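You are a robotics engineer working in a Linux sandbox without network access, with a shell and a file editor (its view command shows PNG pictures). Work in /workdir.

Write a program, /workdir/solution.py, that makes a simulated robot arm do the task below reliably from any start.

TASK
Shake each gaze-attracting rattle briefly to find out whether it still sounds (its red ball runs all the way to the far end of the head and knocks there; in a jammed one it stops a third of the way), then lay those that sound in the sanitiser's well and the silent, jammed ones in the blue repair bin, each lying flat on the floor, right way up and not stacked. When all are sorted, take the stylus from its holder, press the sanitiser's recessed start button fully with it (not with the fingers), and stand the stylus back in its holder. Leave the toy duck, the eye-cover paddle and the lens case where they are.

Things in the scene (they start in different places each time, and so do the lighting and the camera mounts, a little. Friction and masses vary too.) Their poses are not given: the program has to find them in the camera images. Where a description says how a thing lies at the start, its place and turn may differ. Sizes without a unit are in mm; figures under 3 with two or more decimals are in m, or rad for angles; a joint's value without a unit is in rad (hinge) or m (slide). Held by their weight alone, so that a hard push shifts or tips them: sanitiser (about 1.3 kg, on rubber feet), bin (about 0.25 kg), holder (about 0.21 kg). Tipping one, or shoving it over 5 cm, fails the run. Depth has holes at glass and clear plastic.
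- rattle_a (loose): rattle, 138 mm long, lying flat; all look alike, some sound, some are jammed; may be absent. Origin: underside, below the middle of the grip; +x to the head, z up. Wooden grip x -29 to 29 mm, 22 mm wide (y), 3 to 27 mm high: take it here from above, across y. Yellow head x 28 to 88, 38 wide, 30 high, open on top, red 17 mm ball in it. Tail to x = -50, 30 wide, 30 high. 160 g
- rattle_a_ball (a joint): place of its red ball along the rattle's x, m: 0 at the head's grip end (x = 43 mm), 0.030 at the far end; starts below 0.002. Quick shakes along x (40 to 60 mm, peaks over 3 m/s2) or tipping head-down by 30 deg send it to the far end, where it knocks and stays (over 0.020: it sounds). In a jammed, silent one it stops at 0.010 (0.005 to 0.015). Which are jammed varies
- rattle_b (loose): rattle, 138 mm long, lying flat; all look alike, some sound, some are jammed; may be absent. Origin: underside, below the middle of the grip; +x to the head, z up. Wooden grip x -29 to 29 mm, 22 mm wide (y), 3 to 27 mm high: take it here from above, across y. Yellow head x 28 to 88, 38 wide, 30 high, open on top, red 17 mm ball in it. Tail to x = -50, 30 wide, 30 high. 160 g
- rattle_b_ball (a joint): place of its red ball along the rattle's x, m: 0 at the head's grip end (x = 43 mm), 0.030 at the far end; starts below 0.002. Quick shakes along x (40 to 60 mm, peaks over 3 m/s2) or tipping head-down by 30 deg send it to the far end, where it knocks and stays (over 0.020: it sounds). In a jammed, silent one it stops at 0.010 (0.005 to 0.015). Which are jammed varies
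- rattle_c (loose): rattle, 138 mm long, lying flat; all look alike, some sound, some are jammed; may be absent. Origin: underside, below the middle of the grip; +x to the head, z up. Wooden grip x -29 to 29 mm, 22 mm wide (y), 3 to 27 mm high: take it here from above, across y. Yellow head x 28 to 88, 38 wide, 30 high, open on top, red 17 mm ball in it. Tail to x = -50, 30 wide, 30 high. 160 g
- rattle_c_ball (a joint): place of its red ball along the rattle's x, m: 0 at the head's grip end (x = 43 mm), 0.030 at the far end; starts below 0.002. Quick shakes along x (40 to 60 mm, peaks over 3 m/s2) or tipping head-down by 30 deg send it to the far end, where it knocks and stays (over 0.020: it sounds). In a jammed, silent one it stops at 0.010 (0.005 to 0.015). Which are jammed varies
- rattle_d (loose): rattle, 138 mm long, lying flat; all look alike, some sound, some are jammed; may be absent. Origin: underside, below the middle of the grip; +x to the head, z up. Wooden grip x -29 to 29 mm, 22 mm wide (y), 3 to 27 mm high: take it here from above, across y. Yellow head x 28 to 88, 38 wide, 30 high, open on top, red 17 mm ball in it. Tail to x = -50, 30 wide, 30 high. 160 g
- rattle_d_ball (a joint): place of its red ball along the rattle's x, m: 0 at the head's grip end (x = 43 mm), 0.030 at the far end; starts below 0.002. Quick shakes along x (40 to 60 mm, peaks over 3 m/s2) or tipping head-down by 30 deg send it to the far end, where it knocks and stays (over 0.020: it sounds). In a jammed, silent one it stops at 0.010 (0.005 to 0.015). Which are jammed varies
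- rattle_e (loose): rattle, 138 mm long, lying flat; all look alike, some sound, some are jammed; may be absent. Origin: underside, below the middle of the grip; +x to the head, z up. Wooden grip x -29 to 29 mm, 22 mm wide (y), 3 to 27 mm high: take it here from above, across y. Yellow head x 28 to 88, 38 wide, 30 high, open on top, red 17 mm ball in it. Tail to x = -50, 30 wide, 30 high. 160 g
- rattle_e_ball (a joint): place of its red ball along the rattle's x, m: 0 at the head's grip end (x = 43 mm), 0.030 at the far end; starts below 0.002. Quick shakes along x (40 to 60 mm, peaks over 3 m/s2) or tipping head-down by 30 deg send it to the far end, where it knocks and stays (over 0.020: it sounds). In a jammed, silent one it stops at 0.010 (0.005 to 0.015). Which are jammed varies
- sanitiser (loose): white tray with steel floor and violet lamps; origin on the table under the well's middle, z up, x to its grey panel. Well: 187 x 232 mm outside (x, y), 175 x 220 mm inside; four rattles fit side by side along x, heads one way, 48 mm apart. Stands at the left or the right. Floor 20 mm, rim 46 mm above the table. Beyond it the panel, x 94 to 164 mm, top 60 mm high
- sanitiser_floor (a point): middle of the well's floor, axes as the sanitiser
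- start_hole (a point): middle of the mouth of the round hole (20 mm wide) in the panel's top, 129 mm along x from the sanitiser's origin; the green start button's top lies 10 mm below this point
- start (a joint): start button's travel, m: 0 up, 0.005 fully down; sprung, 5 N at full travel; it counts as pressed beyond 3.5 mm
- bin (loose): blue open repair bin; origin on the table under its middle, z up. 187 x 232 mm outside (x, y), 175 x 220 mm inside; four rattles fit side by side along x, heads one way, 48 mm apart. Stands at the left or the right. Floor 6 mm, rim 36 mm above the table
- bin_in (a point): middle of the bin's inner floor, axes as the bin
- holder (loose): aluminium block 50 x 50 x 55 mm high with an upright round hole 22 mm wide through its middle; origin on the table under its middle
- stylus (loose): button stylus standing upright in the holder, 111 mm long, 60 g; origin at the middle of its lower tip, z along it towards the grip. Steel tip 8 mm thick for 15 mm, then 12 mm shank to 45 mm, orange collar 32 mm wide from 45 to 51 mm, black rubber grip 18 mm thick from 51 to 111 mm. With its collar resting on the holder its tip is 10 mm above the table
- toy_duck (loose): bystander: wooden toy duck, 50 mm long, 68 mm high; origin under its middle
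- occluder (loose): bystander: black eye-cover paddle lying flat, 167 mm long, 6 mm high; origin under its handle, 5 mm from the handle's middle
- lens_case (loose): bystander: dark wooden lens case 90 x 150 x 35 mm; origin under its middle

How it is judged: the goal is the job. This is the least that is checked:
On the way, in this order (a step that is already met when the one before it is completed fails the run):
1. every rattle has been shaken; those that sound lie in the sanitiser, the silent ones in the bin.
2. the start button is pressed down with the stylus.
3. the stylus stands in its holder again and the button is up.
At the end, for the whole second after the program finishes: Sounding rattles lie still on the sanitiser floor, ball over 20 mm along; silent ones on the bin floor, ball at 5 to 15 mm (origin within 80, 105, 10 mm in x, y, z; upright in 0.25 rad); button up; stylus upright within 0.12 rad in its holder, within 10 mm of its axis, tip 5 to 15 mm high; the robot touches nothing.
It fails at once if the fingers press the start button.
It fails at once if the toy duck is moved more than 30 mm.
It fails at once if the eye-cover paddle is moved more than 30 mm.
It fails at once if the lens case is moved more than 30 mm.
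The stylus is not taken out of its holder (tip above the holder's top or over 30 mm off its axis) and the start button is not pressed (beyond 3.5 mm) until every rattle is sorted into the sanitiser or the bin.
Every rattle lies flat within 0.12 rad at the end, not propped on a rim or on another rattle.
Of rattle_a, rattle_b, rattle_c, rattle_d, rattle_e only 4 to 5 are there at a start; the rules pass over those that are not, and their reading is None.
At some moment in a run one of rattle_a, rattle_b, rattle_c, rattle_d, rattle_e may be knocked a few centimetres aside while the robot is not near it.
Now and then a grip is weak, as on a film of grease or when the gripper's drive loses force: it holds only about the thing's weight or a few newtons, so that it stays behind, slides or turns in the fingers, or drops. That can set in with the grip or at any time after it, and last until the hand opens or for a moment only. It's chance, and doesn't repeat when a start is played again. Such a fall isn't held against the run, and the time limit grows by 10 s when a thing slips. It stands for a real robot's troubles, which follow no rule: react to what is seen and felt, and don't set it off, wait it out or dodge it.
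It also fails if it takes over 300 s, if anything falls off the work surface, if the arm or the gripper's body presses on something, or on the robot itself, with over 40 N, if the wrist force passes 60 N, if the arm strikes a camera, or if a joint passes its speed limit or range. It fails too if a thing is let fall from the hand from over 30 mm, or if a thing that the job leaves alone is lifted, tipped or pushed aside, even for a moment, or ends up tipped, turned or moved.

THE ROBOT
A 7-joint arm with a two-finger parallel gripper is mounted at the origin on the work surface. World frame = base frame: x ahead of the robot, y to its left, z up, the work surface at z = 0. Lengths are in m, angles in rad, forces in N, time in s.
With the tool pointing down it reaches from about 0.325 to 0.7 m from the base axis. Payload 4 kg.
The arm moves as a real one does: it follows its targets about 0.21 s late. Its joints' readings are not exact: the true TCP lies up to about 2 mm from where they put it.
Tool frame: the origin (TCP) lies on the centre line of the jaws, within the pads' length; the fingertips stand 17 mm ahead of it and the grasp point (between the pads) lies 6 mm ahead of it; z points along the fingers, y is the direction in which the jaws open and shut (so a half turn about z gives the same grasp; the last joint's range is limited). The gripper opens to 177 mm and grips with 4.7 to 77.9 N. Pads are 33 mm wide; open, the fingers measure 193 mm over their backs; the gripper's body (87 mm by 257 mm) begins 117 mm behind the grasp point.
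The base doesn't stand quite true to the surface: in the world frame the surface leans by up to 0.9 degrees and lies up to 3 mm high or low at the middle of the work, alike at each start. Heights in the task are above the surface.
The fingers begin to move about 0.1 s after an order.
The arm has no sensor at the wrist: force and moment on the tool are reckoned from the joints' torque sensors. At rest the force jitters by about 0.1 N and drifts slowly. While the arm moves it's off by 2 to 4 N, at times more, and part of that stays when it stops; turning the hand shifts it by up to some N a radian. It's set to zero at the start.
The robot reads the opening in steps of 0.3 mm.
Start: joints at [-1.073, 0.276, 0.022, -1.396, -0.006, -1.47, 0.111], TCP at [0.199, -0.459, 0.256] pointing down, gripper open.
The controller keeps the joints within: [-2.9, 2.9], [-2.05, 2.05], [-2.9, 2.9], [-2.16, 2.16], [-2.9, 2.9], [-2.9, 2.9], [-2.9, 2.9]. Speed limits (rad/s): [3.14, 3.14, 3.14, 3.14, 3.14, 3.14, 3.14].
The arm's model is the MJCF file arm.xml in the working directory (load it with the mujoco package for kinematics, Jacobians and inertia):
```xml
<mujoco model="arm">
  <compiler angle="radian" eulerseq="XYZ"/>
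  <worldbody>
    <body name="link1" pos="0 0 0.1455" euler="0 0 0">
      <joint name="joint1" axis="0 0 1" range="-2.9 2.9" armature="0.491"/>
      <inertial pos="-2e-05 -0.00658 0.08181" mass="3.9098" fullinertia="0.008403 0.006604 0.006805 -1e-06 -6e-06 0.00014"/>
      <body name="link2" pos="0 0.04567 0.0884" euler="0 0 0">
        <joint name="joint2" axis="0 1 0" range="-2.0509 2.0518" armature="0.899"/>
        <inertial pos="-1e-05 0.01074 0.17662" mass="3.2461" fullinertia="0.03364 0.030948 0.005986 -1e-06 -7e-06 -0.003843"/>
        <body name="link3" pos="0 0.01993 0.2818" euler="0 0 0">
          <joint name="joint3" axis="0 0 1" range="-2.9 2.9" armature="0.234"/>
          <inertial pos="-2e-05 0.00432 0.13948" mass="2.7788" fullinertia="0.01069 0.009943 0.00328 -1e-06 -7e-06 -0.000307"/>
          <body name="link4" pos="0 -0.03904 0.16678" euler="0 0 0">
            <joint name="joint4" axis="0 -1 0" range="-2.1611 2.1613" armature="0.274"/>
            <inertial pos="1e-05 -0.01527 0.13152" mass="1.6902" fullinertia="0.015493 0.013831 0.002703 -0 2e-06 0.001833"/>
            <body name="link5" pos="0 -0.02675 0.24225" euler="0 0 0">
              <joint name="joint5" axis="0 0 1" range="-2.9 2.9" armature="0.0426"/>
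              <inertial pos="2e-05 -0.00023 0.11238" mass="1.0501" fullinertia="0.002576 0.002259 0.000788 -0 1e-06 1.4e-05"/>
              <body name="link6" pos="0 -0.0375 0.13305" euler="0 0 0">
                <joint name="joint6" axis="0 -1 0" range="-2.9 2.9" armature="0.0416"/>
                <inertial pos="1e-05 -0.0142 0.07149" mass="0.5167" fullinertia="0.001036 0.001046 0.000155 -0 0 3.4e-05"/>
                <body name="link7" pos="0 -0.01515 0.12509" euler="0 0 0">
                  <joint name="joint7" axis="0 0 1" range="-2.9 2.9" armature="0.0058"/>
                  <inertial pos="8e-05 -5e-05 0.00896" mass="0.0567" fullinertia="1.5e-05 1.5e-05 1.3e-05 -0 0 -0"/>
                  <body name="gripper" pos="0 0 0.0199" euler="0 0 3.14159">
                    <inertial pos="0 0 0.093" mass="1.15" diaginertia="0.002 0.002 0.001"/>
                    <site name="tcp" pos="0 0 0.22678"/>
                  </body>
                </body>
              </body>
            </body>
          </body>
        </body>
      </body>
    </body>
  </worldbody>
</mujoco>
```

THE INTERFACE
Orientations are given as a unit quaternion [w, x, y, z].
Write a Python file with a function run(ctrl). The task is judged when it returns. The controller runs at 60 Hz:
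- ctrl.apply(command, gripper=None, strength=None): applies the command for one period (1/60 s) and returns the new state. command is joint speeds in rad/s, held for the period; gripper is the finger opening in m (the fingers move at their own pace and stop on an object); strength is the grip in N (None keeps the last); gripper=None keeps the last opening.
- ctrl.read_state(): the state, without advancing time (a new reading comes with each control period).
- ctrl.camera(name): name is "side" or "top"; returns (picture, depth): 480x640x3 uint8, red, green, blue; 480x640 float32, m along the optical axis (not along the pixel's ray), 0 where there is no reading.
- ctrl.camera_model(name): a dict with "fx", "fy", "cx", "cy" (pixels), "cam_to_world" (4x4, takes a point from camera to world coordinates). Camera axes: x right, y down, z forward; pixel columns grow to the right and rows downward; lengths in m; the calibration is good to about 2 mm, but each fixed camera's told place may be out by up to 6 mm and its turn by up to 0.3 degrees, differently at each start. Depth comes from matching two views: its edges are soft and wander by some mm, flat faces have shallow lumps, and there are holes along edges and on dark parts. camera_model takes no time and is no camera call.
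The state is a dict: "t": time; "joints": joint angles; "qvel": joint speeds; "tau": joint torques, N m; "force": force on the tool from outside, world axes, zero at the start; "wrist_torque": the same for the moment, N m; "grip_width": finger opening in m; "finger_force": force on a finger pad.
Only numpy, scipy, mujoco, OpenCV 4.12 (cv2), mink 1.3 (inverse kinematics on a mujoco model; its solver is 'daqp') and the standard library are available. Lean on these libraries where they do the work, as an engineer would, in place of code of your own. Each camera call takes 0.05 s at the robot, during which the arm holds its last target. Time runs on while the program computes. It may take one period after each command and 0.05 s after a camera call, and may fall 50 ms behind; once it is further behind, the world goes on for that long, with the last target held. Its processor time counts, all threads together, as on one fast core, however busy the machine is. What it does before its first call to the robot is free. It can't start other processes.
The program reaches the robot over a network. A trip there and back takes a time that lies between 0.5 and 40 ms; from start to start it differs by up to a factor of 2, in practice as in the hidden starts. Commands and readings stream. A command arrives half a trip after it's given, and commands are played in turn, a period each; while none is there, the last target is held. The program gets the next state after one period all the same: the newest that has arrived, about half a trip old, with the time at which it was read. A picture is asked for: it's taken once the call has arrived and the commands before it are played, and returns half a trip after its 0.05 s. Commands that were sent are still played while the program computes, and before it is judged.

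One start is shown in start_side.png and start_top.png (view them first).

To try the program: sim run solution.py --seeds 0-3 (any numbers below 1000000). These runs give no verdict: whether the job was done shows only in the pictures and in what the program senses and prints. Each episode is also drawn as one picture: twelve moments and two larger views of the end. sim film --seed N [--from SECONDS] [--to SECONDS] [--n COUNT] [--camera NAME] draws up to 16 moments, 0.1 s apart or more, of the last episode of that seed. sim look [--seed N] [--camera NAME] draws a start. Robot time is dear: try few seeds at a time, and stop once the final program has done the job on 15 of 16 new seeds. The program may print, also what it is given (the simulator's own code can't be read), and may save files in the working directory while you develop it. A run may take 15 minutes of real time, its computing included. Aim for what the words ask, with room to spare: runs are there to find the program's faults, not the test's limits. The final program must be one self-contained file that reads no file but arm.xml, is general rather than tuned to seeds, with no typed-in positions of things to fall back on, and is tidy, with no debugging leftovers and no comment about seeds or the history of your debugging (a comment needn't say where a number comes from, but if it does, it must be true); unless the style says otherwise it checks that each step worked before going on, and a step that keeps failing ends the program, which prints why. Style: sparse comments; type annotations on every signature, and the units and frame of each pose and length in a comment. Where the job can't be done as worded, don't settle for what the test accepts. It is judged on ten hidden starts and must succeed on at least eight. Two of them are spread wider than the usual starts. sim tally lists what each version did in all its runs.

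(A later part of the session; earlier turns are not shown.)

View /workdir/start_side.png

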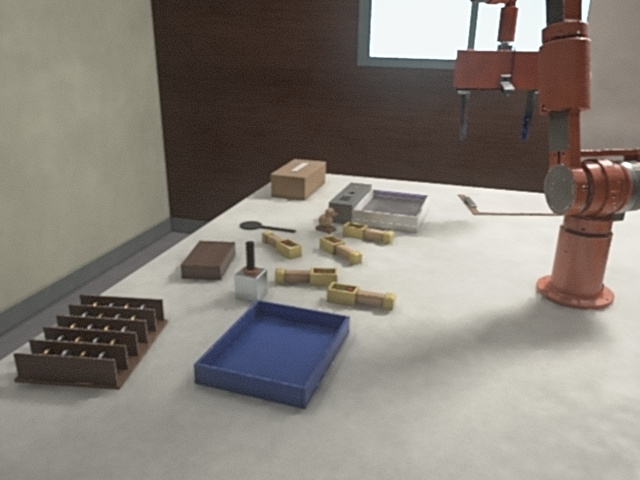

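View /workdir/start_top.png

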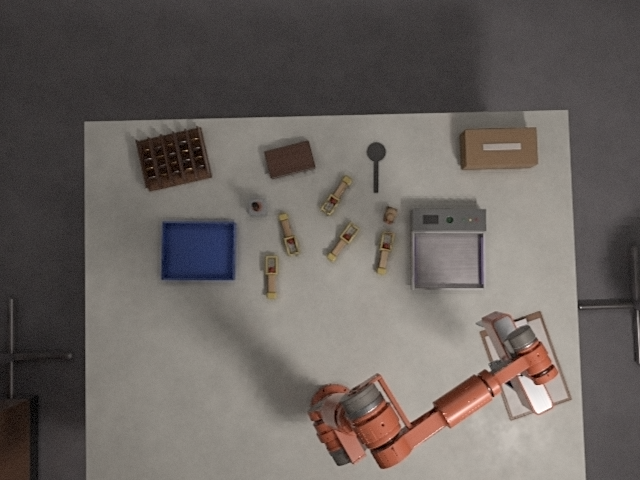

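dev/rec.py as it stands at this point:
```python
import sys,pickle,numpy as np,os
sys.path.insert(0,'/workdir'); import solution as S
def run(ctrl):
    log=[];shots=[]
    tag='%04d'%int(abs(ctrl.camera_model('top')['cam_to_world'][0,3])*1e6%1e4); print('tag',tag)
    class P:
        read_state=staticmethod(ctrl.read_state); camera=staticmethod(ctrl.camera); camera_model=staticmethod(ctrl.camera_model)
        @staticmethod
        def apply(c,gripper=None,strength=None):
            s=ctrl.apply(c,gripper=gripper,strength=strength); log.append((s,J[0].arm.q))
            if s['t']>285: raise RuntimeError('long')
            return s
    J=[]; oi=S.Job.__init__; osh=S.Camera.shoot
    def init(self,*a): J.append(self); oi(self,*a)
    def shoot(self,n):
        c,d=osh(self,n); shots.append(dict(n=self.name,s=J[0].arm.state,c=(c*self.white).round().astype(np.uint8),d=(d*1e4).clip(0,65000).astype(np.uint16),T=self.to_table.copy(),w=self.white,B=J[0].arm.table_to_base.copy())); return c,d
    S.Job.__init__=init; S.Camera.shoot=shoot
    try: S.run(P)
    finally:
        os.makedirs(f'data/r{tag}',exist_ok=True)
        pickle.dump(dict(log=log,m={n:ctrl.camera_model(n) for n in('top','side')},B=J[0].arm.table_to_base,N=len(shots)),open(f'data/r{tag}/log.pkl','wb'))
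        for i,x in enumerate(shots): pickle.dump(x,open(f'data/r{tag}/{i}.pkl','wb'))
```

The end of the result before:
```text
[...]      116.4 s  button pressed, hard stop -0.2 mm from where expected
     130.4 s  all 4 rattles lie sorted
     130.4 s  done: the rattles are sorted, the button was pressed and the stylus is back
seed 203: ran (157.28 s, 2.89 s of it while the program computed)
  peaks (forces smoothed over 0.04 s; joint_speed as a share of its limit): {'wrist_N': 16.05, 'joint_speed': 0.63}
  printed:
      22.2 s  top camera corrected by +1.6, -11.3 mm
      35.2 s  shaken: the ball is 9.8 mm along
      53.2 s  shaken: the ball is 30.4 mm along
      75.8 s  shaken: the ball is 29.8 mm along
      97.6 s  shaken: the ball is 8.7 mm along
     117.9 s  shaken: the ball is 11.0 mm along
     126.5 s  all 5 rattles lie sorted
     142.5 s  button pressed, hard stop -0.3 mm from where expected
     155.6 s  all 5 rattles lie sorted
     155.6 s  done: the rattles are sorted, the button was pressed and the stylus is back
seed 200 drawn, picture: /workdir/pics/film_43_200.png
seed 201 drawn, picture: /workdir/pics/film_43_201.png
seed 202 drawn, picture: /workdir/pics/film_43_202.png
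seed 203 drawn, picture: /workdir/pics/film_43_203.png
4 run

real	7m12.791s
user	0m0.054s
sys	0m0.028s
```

```bash
cd /workdir; md5sum solution.py; sim run solution.py --seeds 204-209 > run1.txt; grep -v "drawn\|printed" run1.txt | cut -c1-150
```

```bash
cd /workdir; sim film --seed 200 --from 0 --to 148 --n 2 --camera top; python -c "
import cv2,glob
for f in glob.glob('pics/*200*'): print(f,cv2.imread(f).shape)"
```

```text
32f6934f3b693e5642555db00f9598d3  solution.py
seed 204: ran (117.75 s, 4.33 s of it while the program computed)
  peaks (forces smoothed over 0.04 s; joint_speed as a share of its limit): {'wrist_N': 18.66, 'joint_speed': 0.63}
      19.2 s  top camera corrected by -5.7, +5.5 mm
      33.7 s  shaken: the ball is 29.2 mm along
      52.0 s  shaken: the ball is 9.3 mm along
      73.9 s  shaken: the ball is 9.6 mm along
      83.2 s  setback: a rattle is not to be seen
      86.5 s  setback: a rattle is not to be seen
      89.6 s  setback: a rattle is not to be seen
      93.0 s  setback: a rattle is not to be seen
      96.3 s  setback: a rattle is not to be seen
      99.5 s  setback: a rattle is not to be seen
     102.8 s  setback: a rattle is not to be seen
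     106.0 s  setback: a rattle is not to be seen
     109.4 s  setback: a rattle is not to be seen
     112.7 s  setback: a rattle is not to be seen
     116.0 s  setback: a rattle is not to be seen
     116.5 s  stopped: sorting keeps failing: a rattle is not to be seen
seed 205: ran (149.17 s, 3.73 s of it while the program computed)
  peaks (forces smoothed over 0.04 s; joint_speed as a share of its limit): {'wrist_N': 17.4, 'joint_speed': 0.65}
      21.2 s  top camera corrected by -2.5, -4.6 mm
      34.0 s  shaken: the ball is 30.8 mm along
      51.7 s  shaken: the ball is 31.7 mm along
      69.2 s  shaken: the ball is 31.3 mm along
      86.5 s  shaken: the ball is 9.9 mm along
     109.3 s  shaken: the ball is 30.8 mm along
     117.7 s  all 5 rattles lie sorted
     134.2 s  button pressed, hard stop +0.4 mm from where expected
     147.3 s  all 5 rattles lie sorted
     147.3 s  done: the rattles are sorted, the button was pressed and the stylus is back
seed 206: stopped at 300.01 s: out of time (300.01 s, 5.39 s of it while the program computed)
  peaks (forces smoothed over 0.04 s; joint_speed as a share of its limit): {'wrist_N': 28.88, 'joint_speed': 0.64}
      19.2 s  top camera corrected by +1.2, -1.0 mm
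      34.9 s  shaken: the ball is 10.0 mm along
      54.5 s  shaken: the ball is 30.0 mm along
      71.6 s  shaken: the ball is 8.9 mm along
      80.9 s  setback: something is in the way in the bin
      94.1 s  shaken: the ball is 9.6 mm along
     103.4 s  setback: something is in the way in the bin
     116.5 s  shaken: the ball is 9.6 mm along
     126.2 s  setback: something is in the way in the bin
     139.0 s  shaken: the ball is 9.0 mm along
     148.7 s  setback: something is in the way in the bin
     161.2 s  shaken: the ball is 8.8 mm along
     170.7 s  setback: something is in the way in the bin
     183.5 s  shaken: the ball is 9.8 mm along
     192.8 s  setback: something is in the way in the bin
     205.6 s  shaken: the ball is 9.7 mm along
     215.8 s  setback: something is in the way in the bin
     228.5 s  shaken: the ball is 9.3 mm along
     238.1 s  setback: something is in the way in the bin
     250.2 s  shaken: the ball is 9.6 mm along
     259.9 s  setback: something is in the way in the bin
     272.9 s  shaken: the ball is 9.1 mm along
     282.5 s  setback: something is in the way in the bin
     295.4 s  shaken: the ball is 9.8 mm along
seed 207: ran (181.04 s, 3.39 s of it while the program computed)
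  peaks (forces smoothed over 0.04 s; joint_speed as a share of its limit): {'wrist_N': 27.69, 'joint_speed': 0.69}
      20.2 s  top camera corrected by +6.5, +0.5 mm
      33.1 s  shaken: the ball is 30.8 mm along
      51.1 s  shaken: the ball is 30.4 mm along
      58.8 s  setback: something is in the way in the sanitiser
      71.3 s  shaken: the ball is 30.0 mm along
      89.1 s  shaken: the ball is 29.9 mm along
     111.0 s  shaken: the ball is 29.8 mm along
     112.1 s  setback: no room is left in the sanitiser
     124.5 s  shaken: the ball is 30.7 mm along
     141.2 s  shaken: the ball is 29.3 mm along
     149.3 s  all 4 rattles lie sorted
     165.7 s  button pressed, hard stop +0.0 mm from where expected
     179.4 s  all 4 rattles lie sorted
     179.4 s  done: the rattles are sorted, the button was pressed and the stylus is back
seed 208: ran (161.86 s, 2.86 s of it while the program computed)
  peaks (forces smoothed over 0.04 s; joint_speed as a share of its limit): {'wrist_N': 16.48, 'joint_speed': 0.66}
      20.3 s  top camera corrected by +2.4, +2.3 mm
      35.1 s  shaken: the ball is 7.3 mm along
      53.2 s  shaken: the ball is 30.3 mm along
      66.9 s  setback: the grip is weak
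      81.0 s  shaken: the ball is 31.6 mm along
     101.9 s  shaken: the ball is 30.9 mm along
     120.0 s  shaken: the ball is 9.8 mm along
     129.5 s  all 5 rattles lie sorted
     146.6 s  button pressed, hard stop +0.2 mm from where expected
     160.2 s  all 5 rattles lie sorted
     160.2 s  done: the rattles are sorted, the button was pressed and the stylus is back
seed 209: ran (154.54 s, 2.73 s of it while the program computed)
  peaks (forces smoothed over 0.04 s; joint_speed as a share of its limit): {'wrist_N': 16.15, 'joint_speed': 0.66}
      20.3 s  top camera corrected by -2.4, +9.0 mm
      35.0 s  shaken: the ball is 31.1 mm along
      56.6 s  shaken: the ball is 30.3 mm along
      77.0 s  shaken: the ball is 11.2 mm along
      96.3 s  shaken: the ball is 10.8 mm along
     113.9 s  shaken: the ball is 32.0 mm along
     123.1 s  all 5 rattles lie sorted
     139.6 s  button pressed, hard stop +0.1 mm from where expected
     152.8 s  all 5 rattles lie sorted
     152.8 s  done: the rattles are sorted, the button was pressed and the stylus is back
6 run
```

```text
picture: /workdir/pics/part_1_200.png
pics/film_43_200.png (1125, 1200, 3)
pics/part_1_200.png (450, 1200, 3)
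```

```bash
cd /workdir; ls pics | grep film_ | tail -8; python - <<'E'
import cv2,glob,numpy as np
o=[]
for s in(204,206,207):
    I=cv2.imread(sorted(glob.glob(f'pics/film_*_{s}.png'))[-1]); o.append(np.hstack([cv2.resize(I[675+90:675+330,100:520],None,fx=2.2,fy=2.2,interpolation=cv2.INTER_CUBIC),cv2.resize(I[675+150:675+390,650:1070],None,fx=2.2,fy=2.2,interpolation=cv2.INTER_CUBIC)]))
cv2.imwrite('pics/o.png',np.vstack(o))
E
```

View /workdir/pics/o.png

```text
film_49_205.png
film_49_206.png
film_49_207.png
film_49_208.png
film_49_209.png
film_7_0.png
film_8_0.png
film_9_0.png
```

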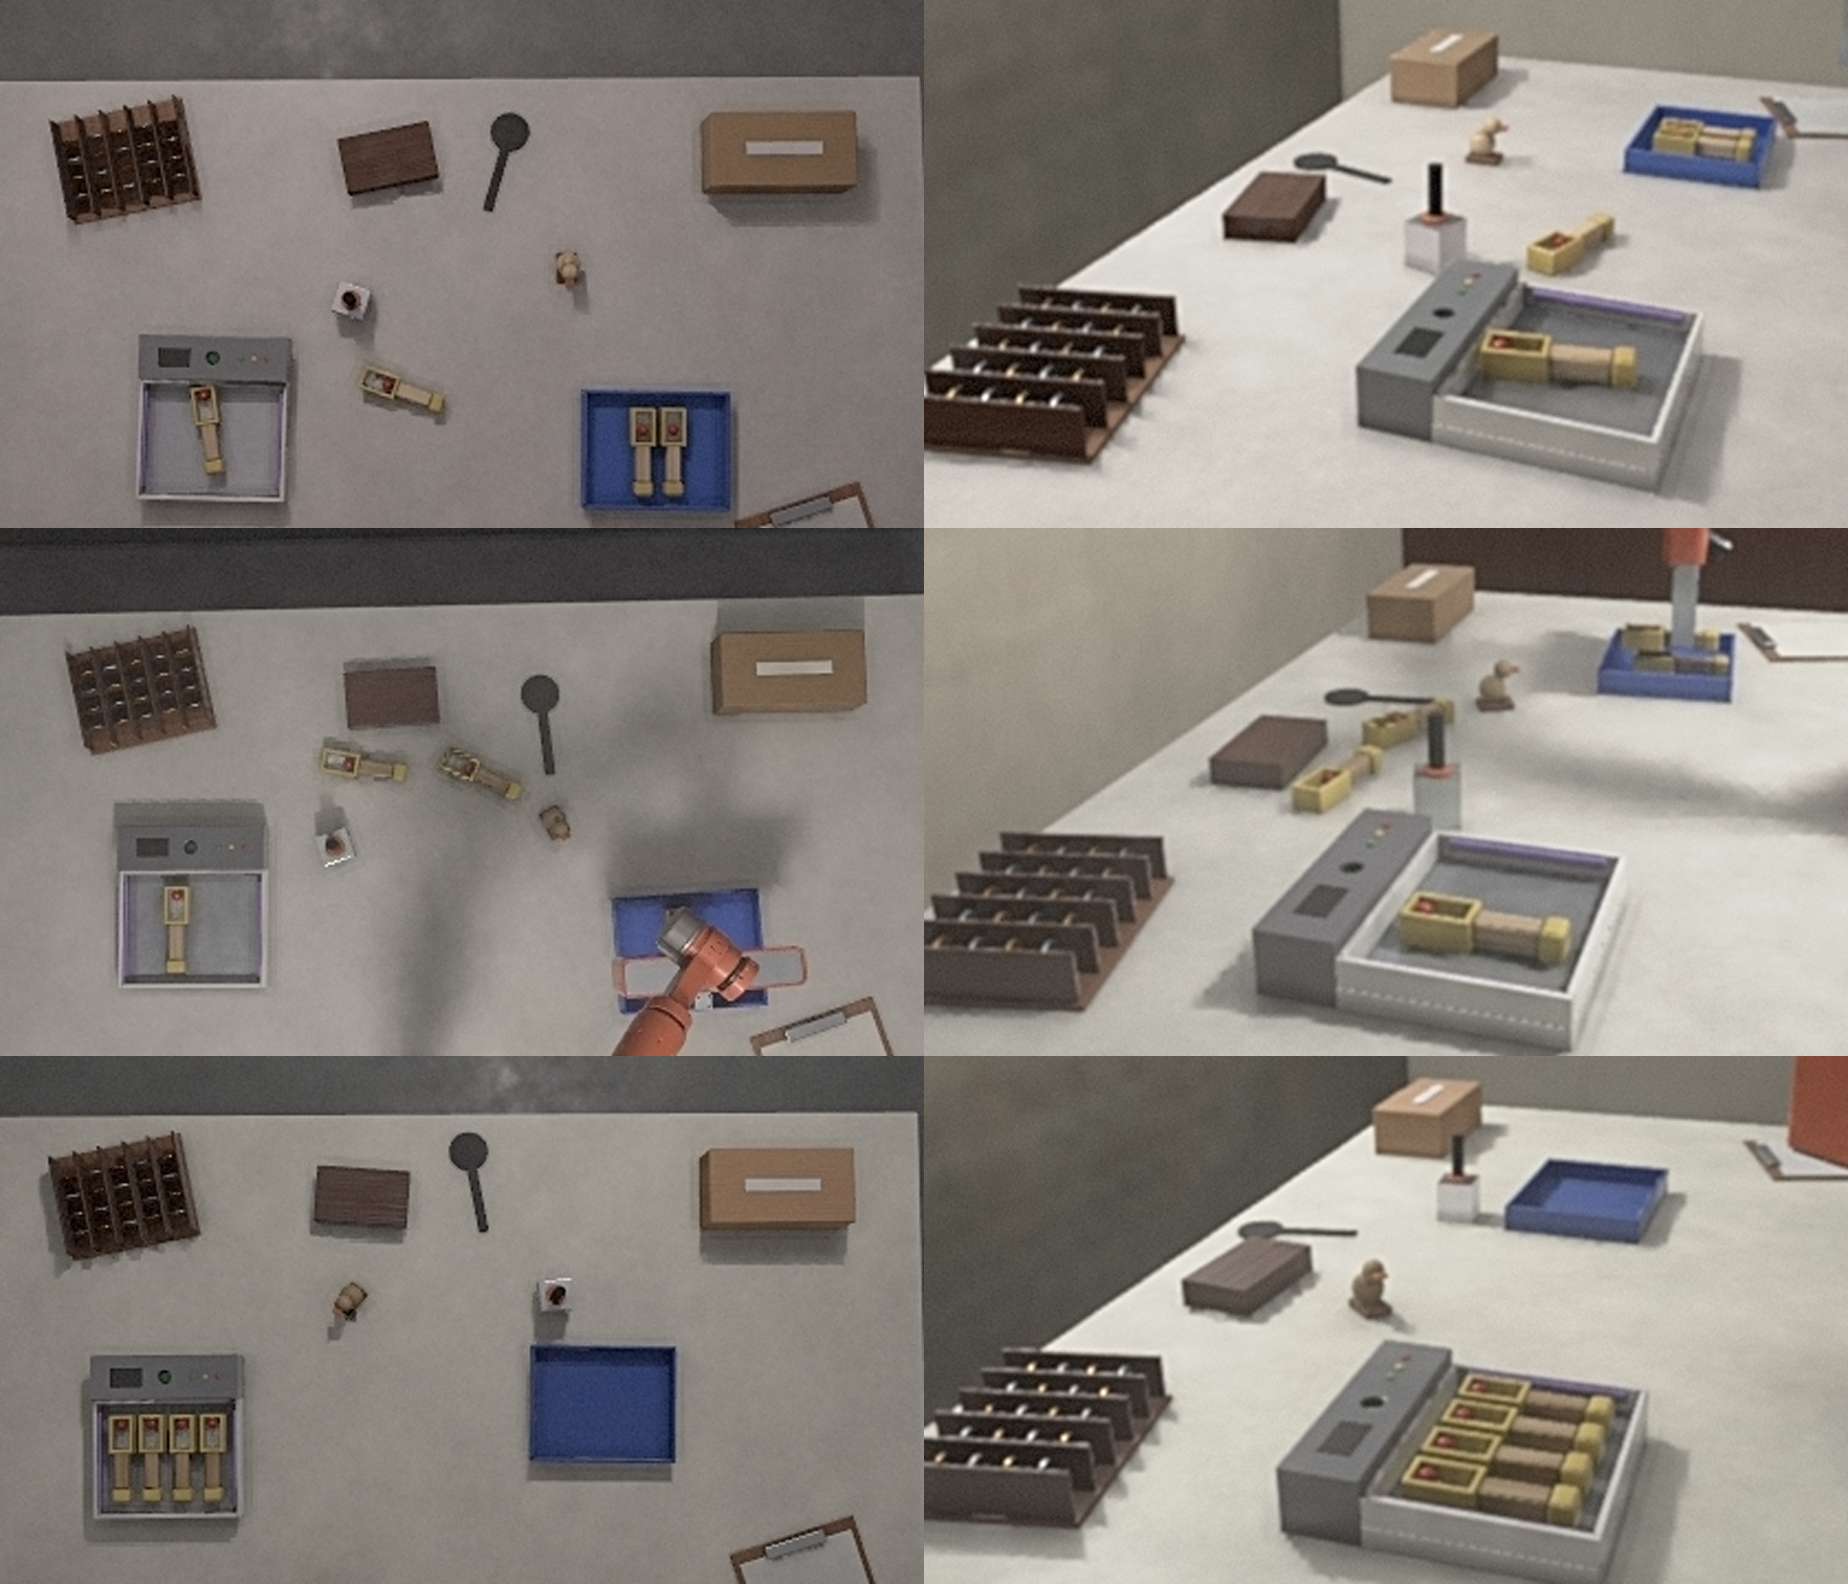

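```bash
cd /workdir; sed -i "s/>285/>46/" dev/rec.py; sim run dev/rec.py --seeds 204,206 | grep -E "tag|seed| s  "; ls data | grep '^r'
```

```text
seed 204: stopped at 46.01 s: the program stopped with an error, or used up its computing time (46.01 s, 0.97 s of it while the program computed)
    tag 5070
      18.7 s  top camera corrected by -5.7, +5.3 mm
      33.2 s  shaken: the ball is 31.1 mm along
      34.3 s  setback: the rattle has shifted in the fingers
seed 206: stopped at 46.01 s: the program stopped with an error, or used up its computing time (46.01 s, 0.53 s of it while the program computed)
    tag 4528
      19.2 s  top camera corrected by +1.1, -0.9 mm
      34.2 s  shaken: the ball is 9.3 mm along
seed 204 drawn, picture: /workdir/pics/film_51_204.png
seed 206 drawn, picture: /workdir/pics/film_51_206.png
r1817
r4528
r4847
r5070
```

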